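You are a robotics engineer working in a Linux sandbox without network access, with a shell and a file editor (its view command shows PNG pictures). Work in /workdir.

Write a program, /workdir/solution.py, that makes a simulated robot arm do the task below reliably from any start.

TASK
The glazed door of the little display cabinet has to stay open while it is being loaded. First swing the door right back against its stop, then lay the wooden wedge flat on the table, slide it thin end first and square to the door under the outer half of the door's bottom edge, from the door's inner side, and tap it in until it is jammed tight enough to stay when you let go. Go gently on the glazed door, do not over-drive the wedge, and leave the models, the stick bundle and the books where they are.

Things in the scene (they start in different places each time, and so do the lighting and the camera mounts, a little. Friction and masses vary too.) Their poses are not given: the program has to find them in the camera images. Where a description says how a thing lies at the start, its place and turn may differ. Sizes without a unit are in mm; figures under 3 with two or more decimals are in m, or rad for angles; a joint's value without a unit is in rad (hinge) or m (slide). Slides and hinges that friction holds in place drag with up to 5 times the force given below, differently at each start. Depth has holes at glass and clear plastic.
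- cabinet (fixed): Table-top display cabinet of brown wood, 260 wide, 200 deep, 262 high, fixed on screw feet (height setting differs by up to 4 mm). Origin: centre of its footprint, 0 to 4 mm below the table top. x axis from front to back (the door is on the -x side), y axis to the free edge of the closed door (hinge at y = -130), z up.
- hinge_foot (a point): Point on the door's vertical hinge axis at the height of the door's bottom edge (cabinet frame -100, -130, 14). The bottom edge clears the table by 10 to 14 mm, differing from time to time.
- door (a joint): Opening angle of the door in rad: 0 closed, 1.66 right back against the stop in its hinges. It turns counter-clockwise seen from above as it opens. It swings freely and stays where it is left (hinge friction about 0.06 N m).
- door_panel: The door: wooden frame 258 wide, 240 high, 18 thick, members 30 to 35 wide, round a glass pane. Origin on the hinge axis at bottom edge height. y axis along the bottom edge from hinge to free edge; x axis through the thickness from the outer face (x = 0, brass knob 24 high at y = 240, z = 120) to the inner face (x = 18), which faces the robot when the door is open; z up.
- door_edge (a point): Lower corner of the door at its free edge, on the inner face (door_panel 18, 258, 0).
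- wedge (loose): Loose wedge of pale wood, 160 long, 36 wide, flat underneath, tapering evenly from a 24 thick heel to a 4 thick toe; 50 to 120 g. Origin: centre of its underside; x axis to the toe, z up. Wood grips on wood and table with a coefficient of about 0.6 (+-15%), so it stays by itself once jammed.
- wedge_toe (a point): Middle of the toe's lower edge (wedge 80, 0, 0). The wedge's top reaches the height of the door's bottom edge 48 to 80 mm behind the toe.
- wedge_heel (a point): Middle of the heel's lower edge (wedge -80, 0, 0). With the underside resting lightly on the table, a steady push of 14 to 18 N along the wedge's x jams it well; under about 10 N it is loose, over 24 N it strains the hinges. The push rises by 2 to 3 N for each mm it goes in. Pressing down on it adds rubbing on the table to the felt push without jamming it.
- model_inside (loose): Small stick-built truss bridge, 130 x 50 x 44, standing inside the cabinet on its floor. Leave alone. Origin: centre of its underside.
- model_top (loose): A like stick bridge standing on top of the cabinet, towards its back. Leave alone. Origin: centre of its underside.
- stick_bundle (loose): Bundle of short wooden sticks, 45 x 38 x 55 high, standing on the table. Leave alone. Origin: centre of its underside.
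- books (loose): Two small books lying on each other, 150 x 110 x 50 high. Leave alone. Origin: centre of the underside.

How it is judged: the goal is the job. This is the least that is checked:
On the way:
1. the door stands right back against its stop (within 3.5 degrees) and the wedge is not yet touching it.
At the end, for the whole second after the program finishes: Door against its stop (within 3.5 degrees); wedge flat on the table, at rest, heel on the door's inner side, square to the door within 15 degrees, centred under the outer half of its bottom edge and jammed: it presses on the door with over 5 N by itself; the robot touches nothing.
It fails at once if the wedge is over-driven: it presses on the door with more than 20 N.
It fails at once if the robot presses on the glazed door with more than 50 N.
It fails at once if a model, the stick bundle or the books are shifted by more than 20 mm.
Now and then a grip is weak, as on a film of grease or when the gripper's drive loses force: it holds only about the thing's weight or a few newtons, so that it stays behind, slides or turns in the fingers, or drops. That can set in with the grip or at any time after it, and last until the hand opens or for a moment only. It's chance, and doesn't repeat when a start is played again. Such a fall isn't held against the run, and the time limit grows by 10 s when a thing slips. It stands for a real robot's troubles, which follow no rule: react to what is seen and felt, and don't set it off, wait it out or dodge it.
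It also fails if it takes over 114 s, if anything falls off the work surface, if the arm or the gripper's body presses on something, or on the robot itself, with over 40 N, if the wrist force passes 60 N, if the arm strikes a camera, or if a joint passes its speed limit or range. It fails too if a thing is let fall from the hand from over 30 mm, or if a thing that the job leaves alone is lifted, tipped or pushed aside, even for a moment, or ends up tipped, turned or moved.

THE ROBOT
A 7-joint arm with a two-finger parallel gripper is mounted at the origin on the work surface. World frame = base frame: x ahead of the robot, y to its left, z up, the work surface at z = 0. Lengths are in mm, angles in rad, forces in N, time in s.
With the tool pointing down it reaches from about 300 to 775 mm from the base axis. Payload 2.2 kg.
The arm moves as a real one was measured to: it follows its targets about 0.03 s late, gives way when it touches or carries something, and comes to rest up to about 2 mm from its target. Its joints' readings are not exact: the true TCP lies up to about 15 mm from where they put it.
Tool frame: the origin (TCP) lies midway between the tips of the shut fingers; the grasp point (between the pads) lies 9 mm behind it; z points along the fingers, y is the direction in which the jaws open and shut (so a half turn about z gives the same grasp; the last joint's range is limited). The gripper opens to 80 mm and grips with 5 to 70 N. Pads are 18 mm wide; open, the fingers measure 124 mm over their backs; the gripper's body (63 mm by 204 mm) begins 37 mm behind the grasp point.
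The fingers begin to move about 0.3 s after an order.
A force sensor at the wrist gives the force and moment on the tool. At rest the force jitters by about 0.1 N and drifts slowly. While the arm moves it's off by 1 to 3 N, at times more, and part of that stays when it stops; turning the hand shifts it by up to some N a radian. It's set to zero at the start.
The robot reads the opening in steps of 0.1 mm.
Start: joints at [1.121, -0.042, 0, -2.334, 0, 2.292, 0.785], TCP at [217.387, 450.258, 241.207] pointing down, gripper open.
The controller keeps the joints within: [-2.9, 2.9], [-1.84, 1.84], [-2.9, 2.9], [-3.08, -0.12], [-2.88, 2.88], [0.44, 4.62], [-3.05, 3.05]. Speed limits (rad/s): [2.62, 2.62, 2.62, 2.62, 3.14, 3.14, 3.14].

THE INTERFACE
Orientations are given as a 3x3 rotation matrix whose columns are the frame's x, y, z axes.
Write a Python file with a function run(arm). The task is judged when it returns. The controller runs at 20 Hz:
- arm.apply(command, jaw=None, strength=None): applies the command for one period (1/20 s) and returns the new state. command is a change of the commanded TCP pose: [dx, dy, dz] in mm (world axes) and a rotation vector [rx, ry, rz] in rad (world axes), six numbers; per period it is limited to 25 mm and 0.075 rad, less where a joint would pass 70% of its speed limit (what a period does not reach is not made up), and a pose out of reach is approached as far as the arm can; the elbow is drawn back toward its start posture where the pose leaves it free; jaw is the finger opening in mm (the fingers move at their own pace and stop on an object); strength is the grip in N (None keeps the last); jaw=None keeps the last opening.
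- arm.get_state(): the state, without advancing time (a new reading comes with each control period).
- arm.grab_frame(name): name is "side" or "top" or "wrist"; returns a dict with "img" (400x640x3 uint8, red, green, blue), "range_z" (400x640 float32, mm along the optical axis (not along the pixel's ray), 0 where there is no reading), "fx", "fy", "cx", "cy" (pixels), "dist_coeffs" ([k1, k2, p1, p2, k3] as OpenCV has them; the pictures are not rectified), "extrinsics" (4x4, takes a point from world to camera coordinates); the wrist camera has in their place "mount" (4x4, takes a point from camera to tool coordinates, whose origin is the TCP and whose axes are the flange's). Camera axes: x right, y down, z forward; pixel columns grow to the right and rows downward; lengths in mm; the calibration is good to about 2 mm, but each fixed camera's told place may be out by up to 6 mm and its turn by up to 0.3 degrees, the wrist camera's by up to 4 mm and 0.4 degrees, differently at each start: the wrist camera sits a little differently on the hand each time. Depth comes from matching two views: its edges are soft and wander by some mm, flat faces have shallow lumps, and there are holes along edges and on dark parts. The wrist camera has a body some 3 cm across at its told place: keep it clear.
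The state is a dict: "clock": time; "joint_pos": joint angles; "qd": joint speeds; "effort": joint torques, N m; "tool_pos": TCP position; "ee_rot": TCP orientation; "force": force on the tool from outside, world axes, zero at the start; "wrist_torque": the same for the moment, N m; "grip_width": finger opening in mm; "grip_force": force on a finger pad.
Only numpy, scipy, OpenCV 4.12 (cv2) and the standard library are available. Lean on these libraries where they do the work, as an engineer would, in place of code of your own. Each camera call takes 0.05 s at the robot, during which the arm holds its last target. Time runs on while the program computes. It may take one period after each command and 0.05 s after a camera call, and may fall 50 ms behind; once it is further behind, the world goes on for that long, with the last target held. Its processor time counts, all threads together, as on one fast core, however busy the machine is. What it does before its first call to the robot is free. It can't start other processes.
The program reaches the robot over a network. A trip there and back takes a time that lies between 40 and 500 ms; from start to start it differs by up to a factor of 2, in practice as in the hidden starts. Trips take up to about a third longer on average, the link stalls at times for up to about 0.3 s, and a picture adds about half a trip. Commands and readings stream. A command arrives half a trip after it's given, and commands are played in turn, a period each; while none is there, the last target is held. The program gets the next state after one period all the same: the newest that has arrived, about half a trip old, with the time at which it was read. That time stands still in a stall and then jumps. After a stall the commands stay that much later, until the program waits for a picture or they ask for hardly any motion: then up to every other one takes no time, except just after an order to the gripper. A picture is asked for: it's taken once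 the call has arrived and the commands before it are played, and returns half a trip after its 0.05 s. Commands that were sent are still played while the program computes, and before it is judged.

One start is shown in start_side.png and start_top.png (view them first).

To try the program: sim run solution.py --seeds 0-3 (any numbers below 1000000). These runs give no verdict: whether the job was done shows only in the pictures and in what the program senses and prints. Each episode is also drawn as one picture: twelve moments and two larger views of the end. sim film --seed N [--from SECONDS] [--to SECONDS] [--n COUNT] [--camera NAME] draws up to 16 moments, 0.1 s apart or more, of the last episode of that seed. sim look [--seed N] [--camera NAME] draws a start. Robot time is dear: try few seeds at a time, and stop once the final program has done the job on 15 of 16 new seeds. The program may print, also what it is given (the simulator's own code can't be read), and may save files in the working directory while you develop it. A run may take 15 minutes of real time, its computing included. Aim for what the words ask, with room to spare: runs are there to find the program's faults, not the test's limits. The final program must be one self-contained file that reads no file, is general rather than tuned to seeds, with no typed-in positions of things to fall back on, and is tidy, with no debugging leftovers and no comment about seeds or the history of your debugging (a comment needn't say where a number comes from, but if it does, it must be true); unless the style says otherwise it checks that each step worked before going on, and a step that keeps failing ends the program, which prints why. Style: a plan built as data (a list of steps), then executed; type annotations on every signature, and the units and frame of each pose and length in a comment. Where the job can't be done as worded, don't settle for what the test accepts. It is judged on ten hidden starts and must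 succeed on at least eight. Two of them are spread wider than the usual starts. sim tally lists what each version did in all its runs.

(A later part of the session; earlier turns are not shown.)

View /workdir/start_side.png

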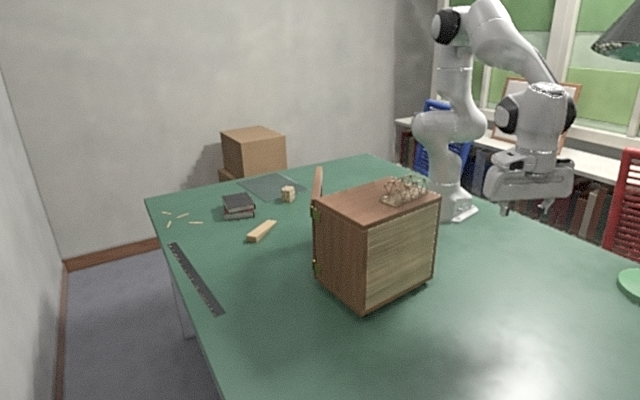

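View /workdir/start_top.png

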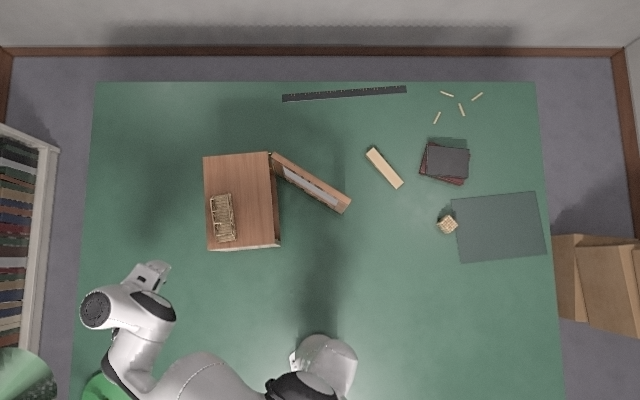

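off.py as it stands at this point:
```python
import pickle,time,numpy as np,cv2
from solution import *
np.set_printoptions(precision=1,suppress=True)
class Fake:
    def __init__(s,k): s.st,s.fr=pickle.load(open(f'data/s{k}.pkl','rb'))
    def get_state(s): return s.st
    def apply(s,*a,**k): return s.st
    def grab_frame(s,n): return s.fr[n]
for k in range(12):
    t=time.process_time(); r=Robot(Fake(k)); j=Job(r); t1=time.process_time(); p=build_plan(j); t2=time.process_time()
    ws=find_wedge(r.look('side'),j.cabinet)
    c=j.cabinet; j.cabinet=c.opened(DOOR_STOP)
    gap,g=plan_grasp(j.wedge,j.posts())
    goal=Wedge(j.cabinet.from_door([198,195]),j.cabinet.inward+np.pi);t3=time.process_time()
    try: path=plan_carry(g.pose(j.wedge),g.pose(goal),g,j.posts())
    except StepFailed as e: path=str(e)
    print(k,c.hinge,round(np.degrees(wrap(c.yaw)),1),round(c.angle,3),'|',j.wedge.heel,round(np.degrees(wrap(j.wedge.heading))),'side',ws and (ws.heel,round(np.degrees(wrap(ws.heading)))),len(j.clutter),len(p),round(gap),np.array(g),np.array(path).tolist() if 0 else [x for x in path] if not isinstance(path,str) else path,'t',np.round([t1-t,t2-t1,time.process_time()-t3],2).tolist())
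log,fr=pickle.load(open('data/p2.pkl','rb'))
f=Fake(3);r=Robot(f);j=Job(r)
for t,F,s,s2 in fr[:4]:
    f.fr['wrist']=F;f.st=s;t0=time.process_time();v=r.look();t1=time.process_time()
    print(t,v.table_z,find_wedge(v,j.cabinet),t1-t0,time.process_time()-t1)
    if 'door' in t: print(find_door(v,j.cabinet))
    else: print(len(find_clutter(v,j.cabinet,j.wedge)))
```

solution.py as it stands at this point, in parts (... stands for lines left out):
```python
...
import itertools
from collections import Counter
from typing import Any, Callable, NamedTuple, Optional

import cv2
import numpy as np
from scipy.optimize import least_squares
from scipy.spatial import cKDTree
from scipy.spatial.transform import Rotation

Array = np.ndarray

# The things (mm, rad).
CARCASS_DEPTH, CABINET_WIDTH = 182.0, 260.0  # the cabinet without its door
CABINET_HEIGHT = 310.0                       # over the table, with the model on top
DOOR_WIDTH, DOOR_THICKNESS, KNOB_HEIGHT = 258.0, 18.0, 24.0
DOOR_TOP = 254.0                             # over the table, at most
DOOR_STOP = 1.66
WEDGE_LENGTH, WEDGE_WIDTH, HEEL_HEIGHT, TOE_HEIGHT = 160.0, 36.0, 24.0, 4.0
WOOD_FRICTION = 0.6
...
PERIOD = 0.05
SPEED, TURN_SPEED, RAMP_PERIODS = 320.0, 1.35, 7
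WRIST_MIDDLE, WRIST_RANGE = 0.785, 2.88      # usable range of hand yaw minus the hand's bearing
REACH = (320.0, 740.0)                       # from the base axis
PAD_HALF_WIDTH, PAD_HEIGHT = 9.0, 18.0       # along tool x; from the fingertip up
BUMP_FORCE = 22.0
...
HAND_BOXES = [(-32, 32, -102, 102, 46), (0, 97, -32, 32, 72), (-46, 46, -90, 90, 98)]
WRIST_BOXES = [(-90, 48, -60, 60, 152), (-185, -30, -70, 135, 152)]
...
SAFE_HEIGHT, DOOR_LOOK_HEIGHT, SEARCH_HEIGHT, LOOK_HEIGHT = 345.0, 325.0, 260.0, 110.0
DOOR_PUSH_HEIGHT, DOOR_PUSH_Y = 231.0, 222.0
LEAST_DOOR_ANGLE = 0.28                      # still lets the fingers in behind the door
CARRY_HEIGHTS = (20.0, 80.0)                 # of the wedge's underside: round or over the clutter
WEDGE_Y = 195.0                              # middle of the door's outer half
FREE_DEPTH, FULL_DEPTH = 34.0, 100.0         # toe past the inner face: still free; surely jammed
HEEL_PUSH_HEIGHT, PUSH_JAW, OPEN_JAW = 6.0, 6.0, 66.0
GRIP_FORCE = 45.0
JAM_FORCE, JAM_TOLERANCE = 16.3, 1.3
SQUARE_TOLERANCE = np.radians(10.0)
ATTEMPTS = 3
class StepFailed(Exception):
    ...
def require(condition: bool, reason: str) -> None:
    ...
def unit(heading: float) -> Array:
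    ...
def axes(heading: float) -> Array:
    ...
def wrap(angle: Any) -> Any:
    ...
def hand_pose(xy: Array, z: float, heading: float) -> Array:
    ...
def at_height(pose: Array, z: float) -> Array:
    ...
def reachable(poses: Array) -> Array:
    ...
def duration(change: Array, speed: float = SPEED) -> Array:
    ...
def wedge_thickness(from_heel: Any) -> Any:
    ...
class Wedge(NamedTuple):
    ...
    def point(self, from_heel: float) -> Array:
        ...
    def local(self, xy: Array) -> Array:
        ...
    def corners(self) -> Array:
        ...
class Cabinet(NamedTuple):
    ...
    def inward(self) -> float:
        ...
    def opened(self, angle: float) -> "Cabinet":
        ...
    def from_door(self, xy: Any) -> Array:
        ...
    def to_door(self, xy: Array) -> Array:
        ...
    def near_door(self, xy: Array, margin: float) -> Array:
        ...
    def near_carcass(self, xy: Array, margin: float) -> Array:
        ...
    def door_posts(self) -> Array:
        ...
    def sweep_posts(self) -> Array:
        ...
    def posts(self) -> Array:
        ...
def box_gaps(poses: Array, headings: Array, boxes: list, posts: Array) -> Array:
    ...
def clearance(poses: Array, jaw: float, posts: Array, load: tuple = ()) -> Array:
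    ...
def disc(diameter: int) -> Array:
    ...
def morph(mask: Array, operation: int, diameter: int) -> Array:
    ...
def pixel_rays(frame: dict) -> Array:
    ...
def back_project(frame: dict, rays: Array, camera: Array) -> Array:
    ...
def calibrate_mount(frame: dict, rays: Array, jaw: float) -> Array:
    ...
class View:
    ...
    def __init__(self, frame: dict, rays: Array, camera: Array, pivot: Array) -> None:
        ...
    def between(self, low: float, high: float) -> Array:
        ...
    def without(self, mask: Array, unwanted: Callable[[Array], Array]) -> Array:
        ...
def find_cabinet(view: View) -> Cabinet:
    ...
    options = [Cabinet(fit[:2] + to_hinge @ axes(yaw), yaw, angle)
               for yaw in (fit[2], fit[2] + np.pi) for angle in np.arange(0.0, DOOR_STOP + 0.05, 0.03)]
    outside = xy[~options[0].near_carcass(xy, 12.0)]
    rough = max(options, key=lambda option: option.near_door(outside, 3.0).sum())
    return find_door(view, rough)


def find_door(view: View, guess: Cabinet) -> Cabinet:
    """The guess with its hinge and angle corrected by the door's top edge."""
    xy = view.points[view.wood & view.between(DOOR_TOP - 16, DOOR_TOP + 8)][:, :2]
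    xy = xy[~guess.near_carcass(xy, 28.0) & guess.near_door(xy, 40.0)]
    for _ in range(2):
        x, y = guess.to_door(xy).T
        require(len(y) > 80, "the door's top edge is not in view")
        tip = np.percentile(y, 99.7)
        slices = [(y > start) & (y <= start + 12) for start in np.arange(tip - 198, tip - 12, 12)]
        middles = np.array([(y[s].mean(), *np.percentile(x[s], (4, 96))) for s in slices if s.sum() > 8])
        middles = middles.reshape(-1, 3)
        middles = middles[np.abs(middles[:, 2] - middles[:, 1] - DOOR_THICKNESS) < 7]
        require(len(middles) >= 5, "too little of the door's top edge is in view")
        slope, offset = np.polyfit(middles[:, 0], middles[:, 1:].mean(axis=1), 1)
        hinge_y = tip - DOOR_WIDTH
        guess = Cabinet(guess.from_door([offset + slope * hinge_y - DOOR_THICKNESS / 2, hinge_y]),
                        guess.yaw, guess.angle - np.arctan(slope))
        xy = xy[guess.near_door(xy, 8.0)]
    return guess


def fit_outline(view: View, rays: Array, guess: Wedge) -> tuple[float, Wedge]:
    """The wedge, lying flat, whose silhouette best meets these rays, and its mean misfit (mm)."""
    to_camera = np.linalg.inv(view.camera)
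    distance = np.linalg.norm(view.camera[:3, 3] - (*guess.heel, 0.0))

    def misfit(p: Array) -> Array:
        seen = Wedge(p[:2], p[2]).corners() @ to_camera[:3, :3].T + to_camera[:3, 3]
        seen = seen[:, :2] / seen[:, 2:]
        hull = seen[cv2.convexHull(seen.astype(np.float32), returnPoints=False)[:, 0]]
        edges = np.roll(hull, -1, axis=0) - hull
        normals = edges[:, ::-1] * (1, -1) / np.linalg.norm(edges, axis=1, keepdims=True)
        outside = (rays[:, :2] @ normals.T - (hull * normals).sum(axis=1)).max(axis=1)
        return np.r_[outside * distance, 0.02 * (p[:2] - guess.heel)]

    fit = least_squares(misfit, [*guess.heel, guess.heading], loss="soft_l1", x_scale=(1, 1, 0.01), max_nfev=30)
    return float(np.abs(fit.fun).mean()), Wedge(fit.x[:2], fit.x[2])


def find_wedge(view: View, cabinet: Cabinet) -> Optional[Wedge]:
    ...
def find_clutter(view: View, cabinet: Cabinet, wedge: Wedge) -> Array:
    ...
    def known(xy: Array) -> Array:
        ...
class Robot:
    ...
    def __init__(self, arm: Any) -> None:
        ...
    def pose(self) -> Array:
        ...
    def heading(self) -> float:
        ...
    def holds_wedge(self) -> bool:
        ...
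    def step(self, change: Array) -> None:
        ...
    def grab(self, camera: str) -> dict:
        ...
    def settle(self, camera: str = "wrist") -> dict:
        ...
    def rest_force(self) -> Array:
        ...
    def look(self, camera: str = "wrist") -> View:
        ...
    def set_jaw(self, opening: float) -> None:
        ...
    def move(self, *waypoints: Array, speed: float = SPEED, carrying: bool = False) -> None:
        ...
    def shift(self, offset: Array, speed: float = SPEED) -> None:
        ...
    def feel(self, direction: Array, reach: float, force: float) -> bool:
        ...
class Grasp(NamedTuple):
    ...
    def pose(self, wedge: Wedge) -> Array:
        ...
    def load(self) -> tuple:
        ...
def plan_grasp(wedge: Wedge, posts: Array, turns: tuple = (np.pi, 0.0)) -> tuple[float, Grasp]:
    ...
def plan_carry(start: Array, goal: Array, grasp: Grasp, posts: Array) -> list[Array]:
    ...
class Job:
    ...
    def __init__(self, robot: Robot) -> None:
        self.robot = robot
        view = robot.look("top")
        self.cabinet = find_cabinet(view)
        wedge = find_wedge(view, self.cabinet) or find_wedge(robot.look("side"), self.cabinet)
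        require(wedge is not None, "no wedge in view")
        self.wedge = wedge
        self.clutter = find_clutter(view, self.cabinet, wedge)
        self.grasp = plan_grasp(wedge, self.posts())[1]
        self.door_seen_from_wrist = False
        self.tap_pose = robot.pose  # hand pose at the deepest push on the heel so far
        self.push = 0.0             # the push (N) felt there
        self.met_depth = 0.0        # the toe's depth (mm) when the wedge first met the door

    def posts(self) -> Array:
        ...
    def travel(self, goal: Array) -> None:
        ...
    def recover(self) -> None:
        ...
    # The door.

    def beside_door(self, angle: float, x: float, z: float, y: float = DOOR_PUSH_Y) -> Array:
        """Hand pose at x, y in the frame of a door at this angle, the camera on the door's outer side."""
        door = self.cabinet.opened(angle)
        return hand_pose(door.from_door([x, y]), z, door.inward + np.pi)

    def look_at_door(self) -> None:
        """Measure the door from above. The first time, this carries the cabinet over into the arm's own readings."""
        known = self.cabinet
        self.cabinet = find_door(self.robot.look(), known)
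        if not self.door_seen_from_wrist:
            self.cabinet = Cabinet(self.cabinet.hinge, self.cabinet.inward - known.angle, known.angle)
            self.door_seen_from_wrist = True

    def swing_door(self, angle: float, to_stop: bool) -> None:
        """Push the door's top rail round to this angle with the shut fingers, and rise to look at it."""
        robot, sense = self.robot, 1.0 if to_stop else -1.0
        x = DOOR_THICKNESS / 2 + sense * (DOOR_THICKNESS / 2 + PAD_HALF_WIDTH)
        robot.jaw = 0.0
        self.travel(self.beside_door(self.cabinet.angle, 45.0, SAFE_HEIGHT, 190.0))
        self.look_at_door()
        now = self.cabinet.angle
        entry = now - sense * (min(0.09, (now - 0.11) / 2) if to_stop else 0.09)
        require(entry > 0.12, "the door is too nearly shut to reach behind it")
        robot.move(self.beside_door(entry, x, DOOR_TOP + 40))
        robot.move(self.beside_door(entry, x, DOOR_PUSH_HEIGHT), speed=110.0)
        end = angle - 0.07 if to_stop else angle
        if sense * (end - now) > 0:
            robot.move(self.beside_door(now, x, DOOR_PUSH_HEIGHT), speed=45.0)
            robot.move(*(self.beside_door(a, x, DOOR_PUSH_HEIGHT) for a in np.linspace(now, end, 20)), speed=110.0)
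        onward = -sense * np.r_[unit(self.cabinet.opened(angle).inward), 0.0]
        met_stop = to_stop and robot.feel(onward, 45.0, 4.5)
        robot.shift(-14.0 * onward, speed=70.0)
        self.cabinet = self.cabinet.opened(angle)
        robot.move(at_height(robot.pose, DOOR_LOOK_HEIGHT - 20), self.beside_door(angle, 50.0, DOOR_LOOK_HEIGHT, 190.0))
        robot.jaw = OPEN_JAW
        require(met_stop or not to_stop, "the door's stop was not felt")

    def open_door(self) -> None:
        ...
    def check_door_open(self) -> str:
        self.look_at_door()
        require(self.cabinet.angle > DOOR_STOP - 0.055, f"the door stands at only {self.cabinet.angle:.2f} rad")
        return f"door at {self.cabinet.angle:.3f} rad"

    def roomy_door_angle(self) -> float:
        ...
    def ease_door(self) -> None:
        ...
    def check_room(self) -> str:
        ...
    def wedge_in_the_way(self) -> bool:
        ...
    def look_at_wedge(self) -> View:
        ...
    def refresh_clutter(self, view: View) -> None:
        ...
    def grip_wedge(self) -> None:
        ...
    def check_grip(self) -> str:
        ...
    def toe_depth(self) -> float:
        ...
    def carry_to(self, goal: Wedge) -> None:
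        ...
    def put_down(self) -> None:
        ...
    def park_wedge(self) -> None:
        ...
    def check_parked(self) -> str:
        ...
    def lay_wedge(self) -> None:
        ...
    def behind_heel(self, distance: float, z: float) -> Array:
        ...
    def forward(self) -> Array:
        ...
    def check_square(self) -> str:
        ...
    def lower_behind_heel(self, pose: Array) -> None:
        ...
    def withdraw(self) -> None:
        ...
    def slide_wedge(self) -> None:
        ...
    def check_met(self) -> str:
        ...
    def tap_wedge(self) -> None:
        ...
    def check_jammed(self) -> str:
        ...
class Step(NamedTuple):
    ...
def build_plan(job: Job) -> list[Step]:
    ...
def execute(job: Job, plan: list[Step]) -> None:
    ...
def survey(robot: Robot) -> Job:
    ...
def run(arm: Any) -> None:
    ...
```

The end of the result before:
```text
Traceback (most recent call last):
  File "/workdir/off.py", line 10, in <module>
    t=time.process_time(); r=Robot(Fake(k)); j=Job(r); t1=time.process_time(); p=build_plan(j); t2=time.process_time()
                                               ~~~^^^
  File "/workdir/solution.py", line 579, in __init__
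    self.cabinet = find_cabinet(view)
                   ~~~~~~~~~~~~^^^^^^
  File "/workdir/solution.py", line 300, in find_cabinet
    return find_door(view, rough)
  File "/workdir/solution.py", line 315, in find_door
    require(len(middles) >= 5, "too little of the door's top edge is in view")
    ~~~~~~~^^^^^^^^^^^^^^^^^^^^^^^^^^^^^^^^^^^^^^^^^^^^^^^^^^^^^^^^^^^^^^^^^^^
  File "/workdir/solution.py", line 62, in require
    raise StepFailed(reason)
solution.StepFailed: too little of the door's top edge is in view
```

```bash
cd /workdir; cat > v5.py <<'E'
import solution as S,pickle,cv2,numpy as np
from solution import *
exec(open('off.py').read().split('for k in')[0])
ims=[]
def fd(view,g):
    m=view.wood & view.between(DOOR_TOP - 30, DOOR_TOP + 12)
    P=view.points[m]; q=g.to_door(P[:,:2]); im=np.zeros((260,960,3),np.uint8)
    col=cv2.applyColorMap(np.clip((P[:,2]-224)/42*255,0,255).astype(np.uint8)[:,None],cv2.COLORMAP_TURBO)[:,0]
    for (x,y),c in zip(q,col): cv2.circle(im,(int(60+3*y),int(100+3*x)),2,c.tolist(),-1)
    cv2.rectangle(im,(60,100),(60+774,154),(255,255,255)); ims.append(im); return g
S.find_door=fd
for k in range(10):
    r=Robot(Fake(k)); c=find_cabinet(r.look('top')); print(c)
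    if k==3: c3=c
log,fr=pickle.load(open('data/p2.pkl','rb'));f=Fake(3);r=Robot(f)
for t,F,s,s2 in fr[:2]:
    f.fr['wrist']=F;f.st=s;fd(r.look(),c3)
cv2.imwrite('m.png',np.vstack([np.hstack(ims[k*2:k*2+2]) for k in range(6)]))
E
python3 v5.py
```

View /workdir/m.png

```text
Cabinet(hinge=array([623.3, 283.4]), yaw=np.float64(1.381329226755814), angle=np.float64(0.87))
Cabinet(hinge=array([650.5, 188.7]), yaw=np.float64(1.7314152886637615), angle=np.float64(0.69))
Cabinet(hinge=array([658.9, 279.5]), yaw=np.float64(1.4058839684702316), angle=np.float64(0.78))
Cabinet(hinge=array([650.9, 165.3]), yaw=np.float64(1.5899580426898121), angle=np.float64(0.6))
Cabinet(hinge=array([662.3, 146.5]), yaw=np.float64(1.4015796283714572), angle=np.float64(0.78))
Cabinet(hinge=array([627.4, 316.5]), yaw=np.float64(1.4940045300674034), angle=np.float64(0.57))
Cabinet(hinge=array([624.5, 306.9]), yaw=np.float64(1.5202570541720475), angle=np.float64(0.9299999999999999))
Cabinet(hinge=array([653.1, 251.8]), yaw=np.float64(1.457224152371607), angle=np.float64(0.69))
Cabinet(hinge=array([612.4, 273.5]), yaw=np.float64(1.6819167673439626), angle=np.float64(0.8999999999999999))
Cabinet(hinge=array([592.8, 142.4]), yaw=np.float64(1.676542345657847), angle=np.float64(0.84))
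```

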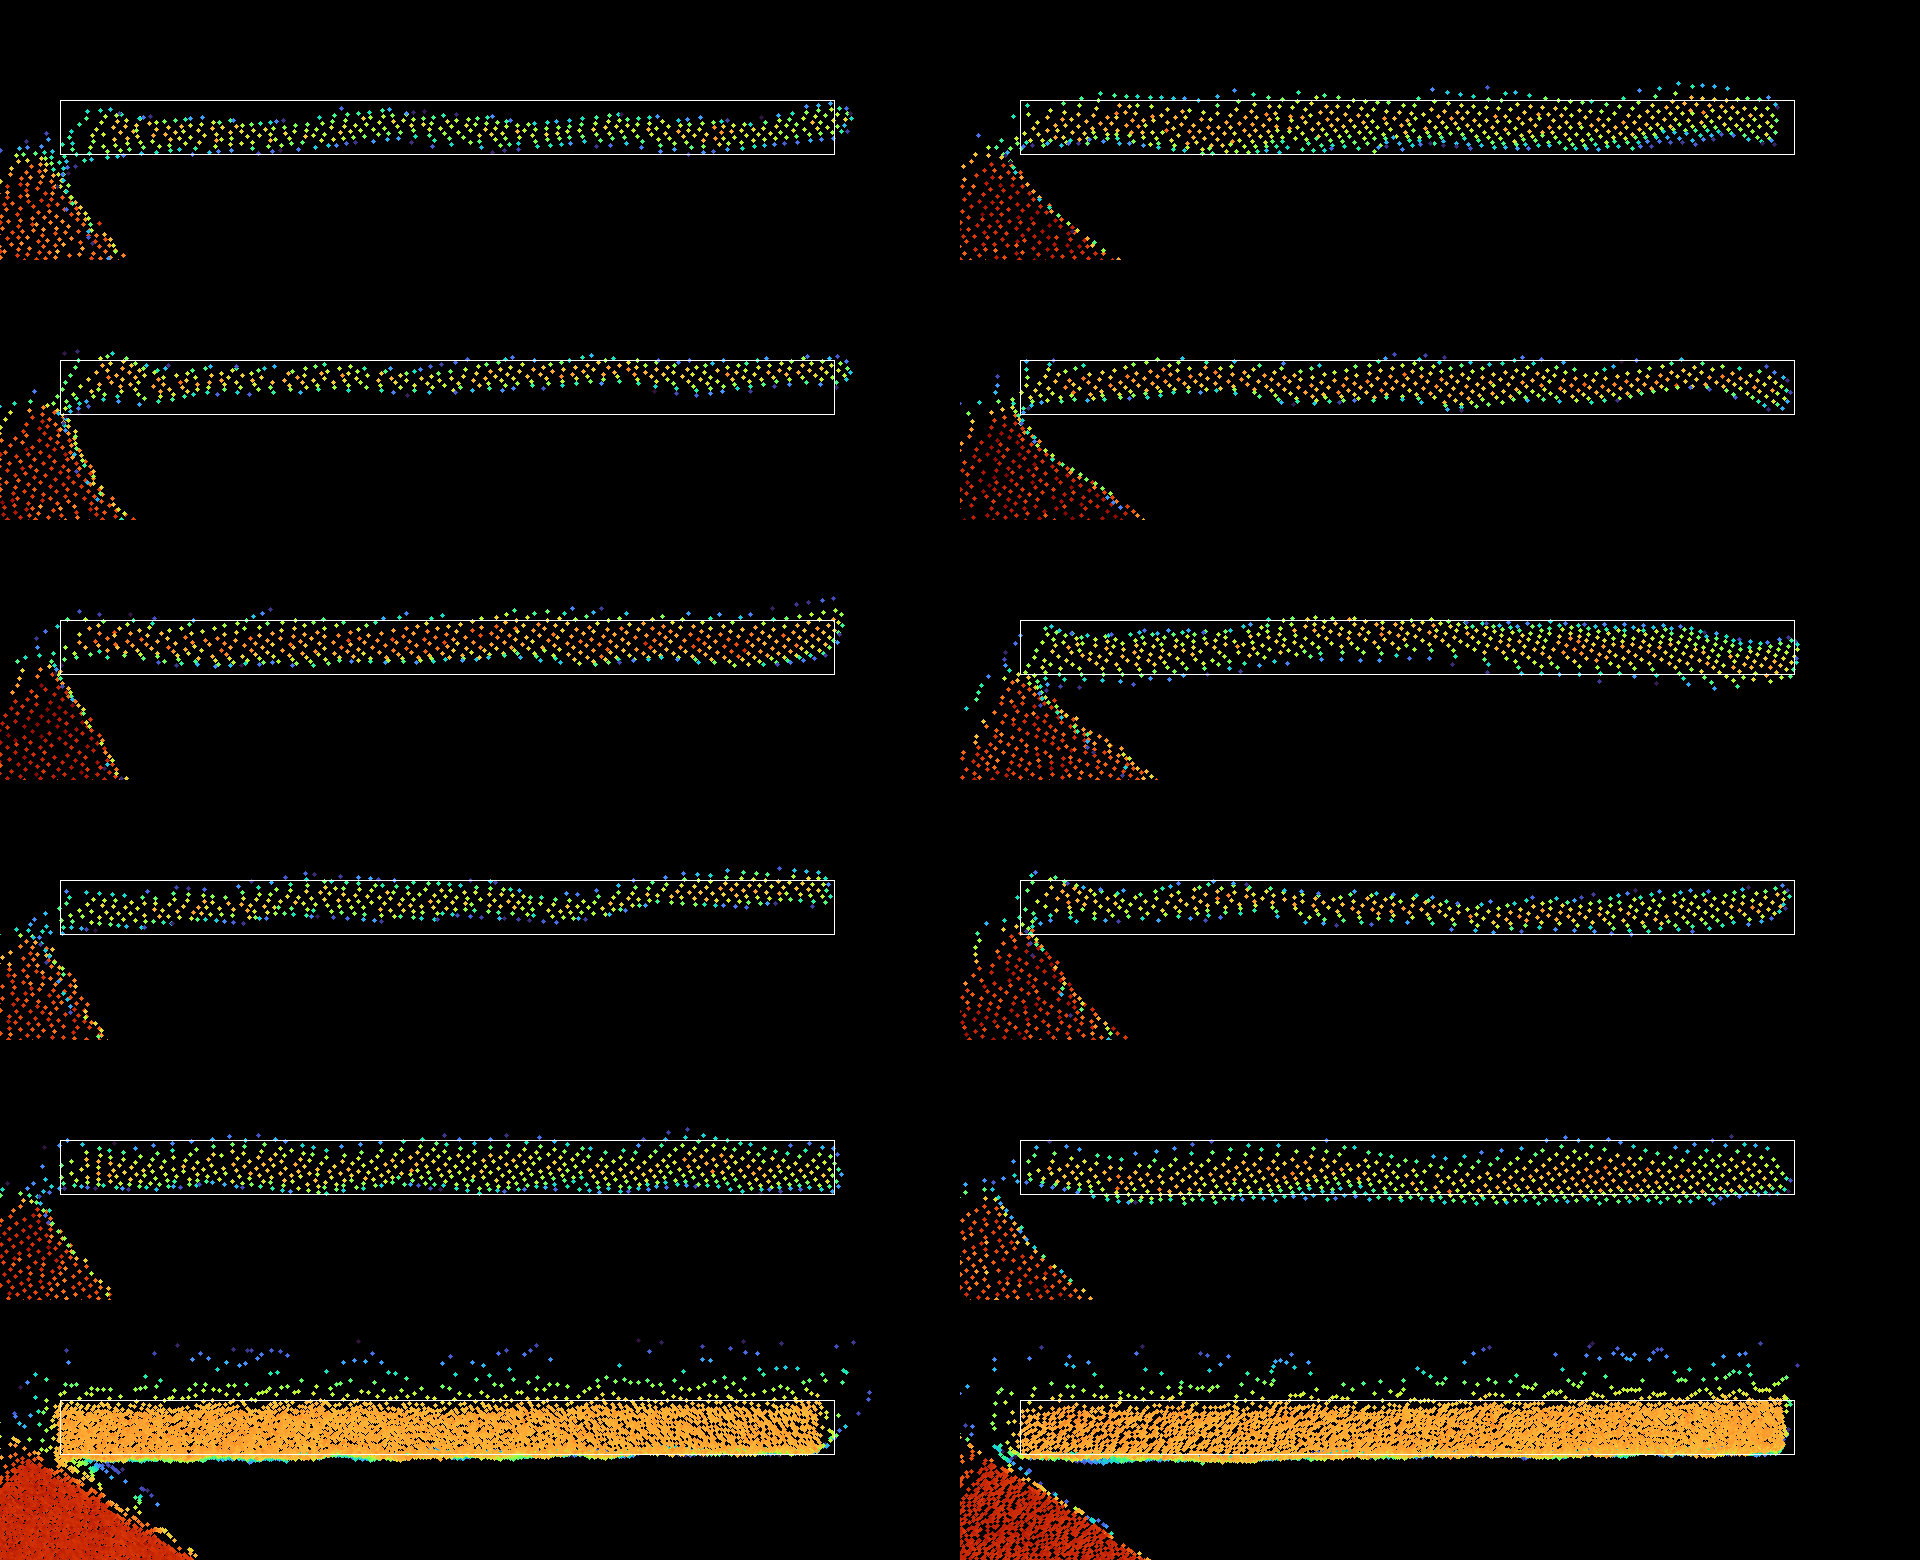

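```bash
cd /workdir; python3 - <<'E'
s=open('solution.py').read()
a=s.index('def find_door('); b=s.index('def fit_outline')
s=s[:a]+'''def top_face(view: View, wanted: Callable[[Array], Array]) -> Array:
    """Table xy of the level wooden face, at about the door's height, in the wanted region."""
    points = view.points[view.wood & view.between(DOOR_TOP - 16, DOOR_TOP + 16)]
    points = points[wanted(points[:, :2])]
    level = np.percentile(points[:, 2], 70) if len(points) else 0.0
    return points[np.abs(points[:, 2] - level) < 6.0, :2]


def slice_edges(xy: Array, start: float, stop: float, percent: float) -> Array:
    """Rows of y, low x and high x for each well-filled 12 mm slice of these points along y."""
    x, y = xy.T
    slices = [(y > low) & (y <= low + 12) for low in np.arange(start, stop - 12, 12)]
    return np.reshape([(y[s].mean(), *np.percentile(x[s], (percent, 100 - percent)))
                       for s in slices if s.sum() > 6], (-1, 3))


def find_door(view: View, guess: Cabinet) -> Cabinet:
    """The guess with its hinge and angle corrected by the door's top edge."""
    xy = top_face(view, lambda p: guess.near_door(p, 40.0) & ~guess.near_carcass(p, 28.0))
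    for _ in range(2):
        require(len(xy) > 80, "the door's top edge is not in view")
        local = guess.to_door(xy)
        hinge_y = np.percentile(local[:, 1], 99.7) - DOOR_WIDTH
        edges = slice_edges(local, hinge_y + 50, hinge_y + DOOR_WIDTH - 3, 3.0)
        edges = edges[np.abs(edges[:, 2] - edges[:, 1] - np.median(edges[:, 2] - edges[:, 1])) < 5]
        require(len(edges) >= 5, "too little of the door's top edge is in view")
        slope, offset = theilslopes(edges[:, 1:].mean(axis=1), edges[:, 0], method="joint")[:2]
        guess = Cabinet(guess.from_door([offset + slope * hinge_y - DOOR_THICKNESS / 2, hinge_y]),
                        guess.yaw, guess.angle - np.arctan(slope))
        xy = xy[guess.near_door(xy, 8.0)]
    return guess


def find_front(view: View, guess: Cabinet) -> Cabinet:
    """The guess with its yaw corrected by the front edge of the cabinet's top, if enough of that is in view."""
    xy = top_face(view, lambda p: guess.near_carcass(p, 12.0) & ~guess.near_door(p, 6.0))
    edges = slice_edges(guess.opened(0.0).to_door(xy), 50.0, CABINET_WIDTH - 10, 1.0)
    edges = edges[np.abs(edges[:, 1] - DOOR_THICKNESS) < 10]
    if len(edges) < 10:
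        return guess
    turn = -np.arctan(theilslopes(edges[:, 1], edges[:, 0])[0])
    return Cabinet(guess.hinge, guess.yaw + turn, guess.angle - turn)


'''+s[b:]
s=s.replace("from scipy.spatial.transform import Rotation\n","from scipy.spatial.transform import Rotation\nfrom scipy.stats import theilslopes\n")
s=s.replace("        self.door_seen_from_wrist = False\n","")
a=s.index('    def look_at_door('); b=s.index('    def swing_door')
s=s[:a]+s[b:]
s=s.replace('''        self.look_at_door()
        now =''','''        view = robot.look()
        self.cabinet = find_front(view, find_door(view, self.cabinet))
        now =''')
s=s.replace("self.look_at_door()","self.cabinet = find_door(self.robot.look(), self.cabinet)")
s=s.replace("CABINET_WIDTH - 10, 1.0)","CABINET_WIDTH - 10, 0.5)").replace("guess.near_carcass(p, 12.0) & ~guess.near_door(p, 6.0))","guess.near_carcass(p, 12.0) & ~guess.near_door(p, 6.0)\n                  & (guess.opened(0.0).to_door(p)[:, 0] < 55.0))")
open('solution.py','w').write(s)
E
sed -i 's/print(find_door(v,j.cabinet))/print(find_door(v,j.cabinet),find_front(v,find_door(v,j.cabinet)))/' off.py
OPENBLAS_NUM_THREADS=1 python3 off.py
```

```text
0 [619.  282.3] 79.1 0.874 | [ 488.6 -293.3] 56 side (array([ 489. , -292.8]), 58) 544 5 29 [45.   4.   3.1 66. ] [array([ 513.6, -255.9,   24. ,   -2.2]), array([410., 100.,  24.,   3.]), array([447.2, 103.6,  24. ,   3. ])] t [0.1, 0.0, 0.05]
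1 [654.9 195.2] 99.2 0.709 | [ 467.5 -200.8] 19 side None 532 5 78 [45.  4.  0. 66.] [array([ 510.1, -186.3,   24. ,    0.3]), array([530. , -80. ,  24. ,   0.3]), array([554.8, -31.5,  24. ,   0.2])] t [0.09, 0.0, 0.01]
2 [658.  276.8] 80.6 0.795 | [ 483.5 -324.7] 163 side None 640 5 27 [55.   4.   3.1 66. ] [array([ 430.8, -309.1,   24. ,   -0.3]), array([470. , 100. ,  24. ,   3.1]), array([500.7,  93.1,  24. ,   3.1])] t [0.08, 0.0, 0.03]
3 [656.1 167. ] 91.1 0.599 | [ 619.7 -201.5] -166 side (array([ 654.7, -200.2]), -170) 702 5 31 [45.   4.   3.1 66. ] [array([ 576. , -212.5,   24. ,    0.2]), array([ 470. , -140. ,   24. ,    1.7]), array([525.1, -43.4,  24. ,   3.2])] t [0.08, 0.0, 0.03]
4 [662.3 146.2] 80.3 0.789 | [ 443.  -236.7] 86 side None 595 5 93 [45.   4.   3.1 66. ] [array([ 445.8, -191.8,   24. ,   -1.6]), array([470. , -20. ,  24. ,   3.1]), array([494.2, -36. ,  24. ,   3.1])] t [0.09, 0.0, 0.03]
5 [630.4 309.4] 85.6 0.526 | [ 573.5 -117.6] -117 side (array([ 577. , -101.3]), -114) 562 5 77 [45.   4.   3.1 66. ] [array([ 552.9, -157.6,   24. ,    1.1]), array([410. , -20. ,  24. ,   2.1]), array([479.9, 112.5,  24. ,   3.2])] t [0.09, 0.0, 0.02]
6 [626.1 310.5] 87.1 0.954 | [534.2 -78.1] -100 side (array([530.3, -90.4]), -103) 542 5 95 [45.   4.   3.1 66. ] [array([ 526.4, -122.4,   24. ,    1.4]), array([410. , -20. ,  24. ,   2.3]), array([480.8, 109.7,  24. ,   3.2])] t [0.08, 0.0, 0.02]
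7 [657.7 252.2] 83.5 0.671 | [ 423.9 -158.2] -51 side None 635 5 110 [45.   4.   3.1 66. ] [array([ 452.1, -193.2,   24. ,    2.3]), array([470. ,  40. ,  24. ,   3.1]), array([500. ,  60.9,  24. ,   3.1])] t [0.08, 0.0, 0.01]
8 [613.1 274.9] 96.4 0.899 | [467.8 -87.1] -117 side (array([470.8, -84. ]), -119) 590 5 147 [45.   4.   3.1 66. ] [array([ 447.2, -127.1,   24. ,    1.1]), array([410. , -20. ,  24. ,   2.2]), array([501.9,  53.3,  24. ,   3.3])] t [0.08, 0.0, 0.01]
9 [593.3 148.7] 96.1 0.842 | [557.8 -18.4] -118 side (array([560.7, -14.8]), -118) 554 8 16 [105.    4.    3.1  66. ] [array([ 509.1, -111.4,   24. ,    1.1]), array([ 410. , -140. ,   24. ,    2.2]), array([539.8, -60.6,  24. ,   3.3])] t [0.08, 0.01, 0.05]
10 [647.2 226.9] 82.1 0.771 | [ 601.5 -201.2] -125 side None 659 5 44 [45.   4.   3.1 66. ] [array([ 575.8, -238.1,   24. ,    1. ]), array([410., -80.,  24.,   2.]), array([484.7,  39.7,  24. ,   3.1])] t [0.09, 0.0, 0.03]
11 [590.3 250.7] 78.6 0.611 | [ 620.9 -298.4] -156 side None 572 5 5 [35.  13.   3.1 66. ] [array([ 589. , -312.9,   33. ,    0.4]), array([350.,  40.,  33.,   3.]), array([407. ,  74.7,  33. ,   3. ])] t [0.08, 0.0, 0.06]
door 5.921683665573937 Wedge(heel=array([ 624.6, -201.8]), heading=np.float64(-2.8974845112892154)) 0.006115848999999951 0.017105402999999963
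Cabinet(hinge=array([653.9, 170.1]), yaw=np.float64(1.5899580426898121), angle=np.float64(0.6071095860239566)) Cabinet(hinge=array([653.9, 170.1]), yaw=np.float64(1.6094365859156143), angle=np.float64(0.5876310427981544))
door2 6.142285527669685 Wedge(heel=array([ 621.5, -202.3]), heading=np.float64(-2.884984728046753)) 0.00622068500000017 0.01887892400000002
Cabinet(hinge=array([652.7, 169.8]), yaw=np.float64(1.5899580426898121), angle=np.float64(0.6095832365983085)) Cabinet(hinge=array([652.7, 169.8]), yaw=np.float64(1.6127116222242495), angle=np.float64(0.586829657063871))
w300 6.5604183329924695 Wedge(heel=array([ 620.2, -200.4]), heading=np.float64(-2.8852697713875988)) 0.010087272999999897 0.02958910200000009
509
w120 6.460746539701788 Wedge(heel=array([ 622.4, -199.5]), heading=np.float64(-2.8768437719557896)) 0.007359808999999995 0.017261405000000174
62
```

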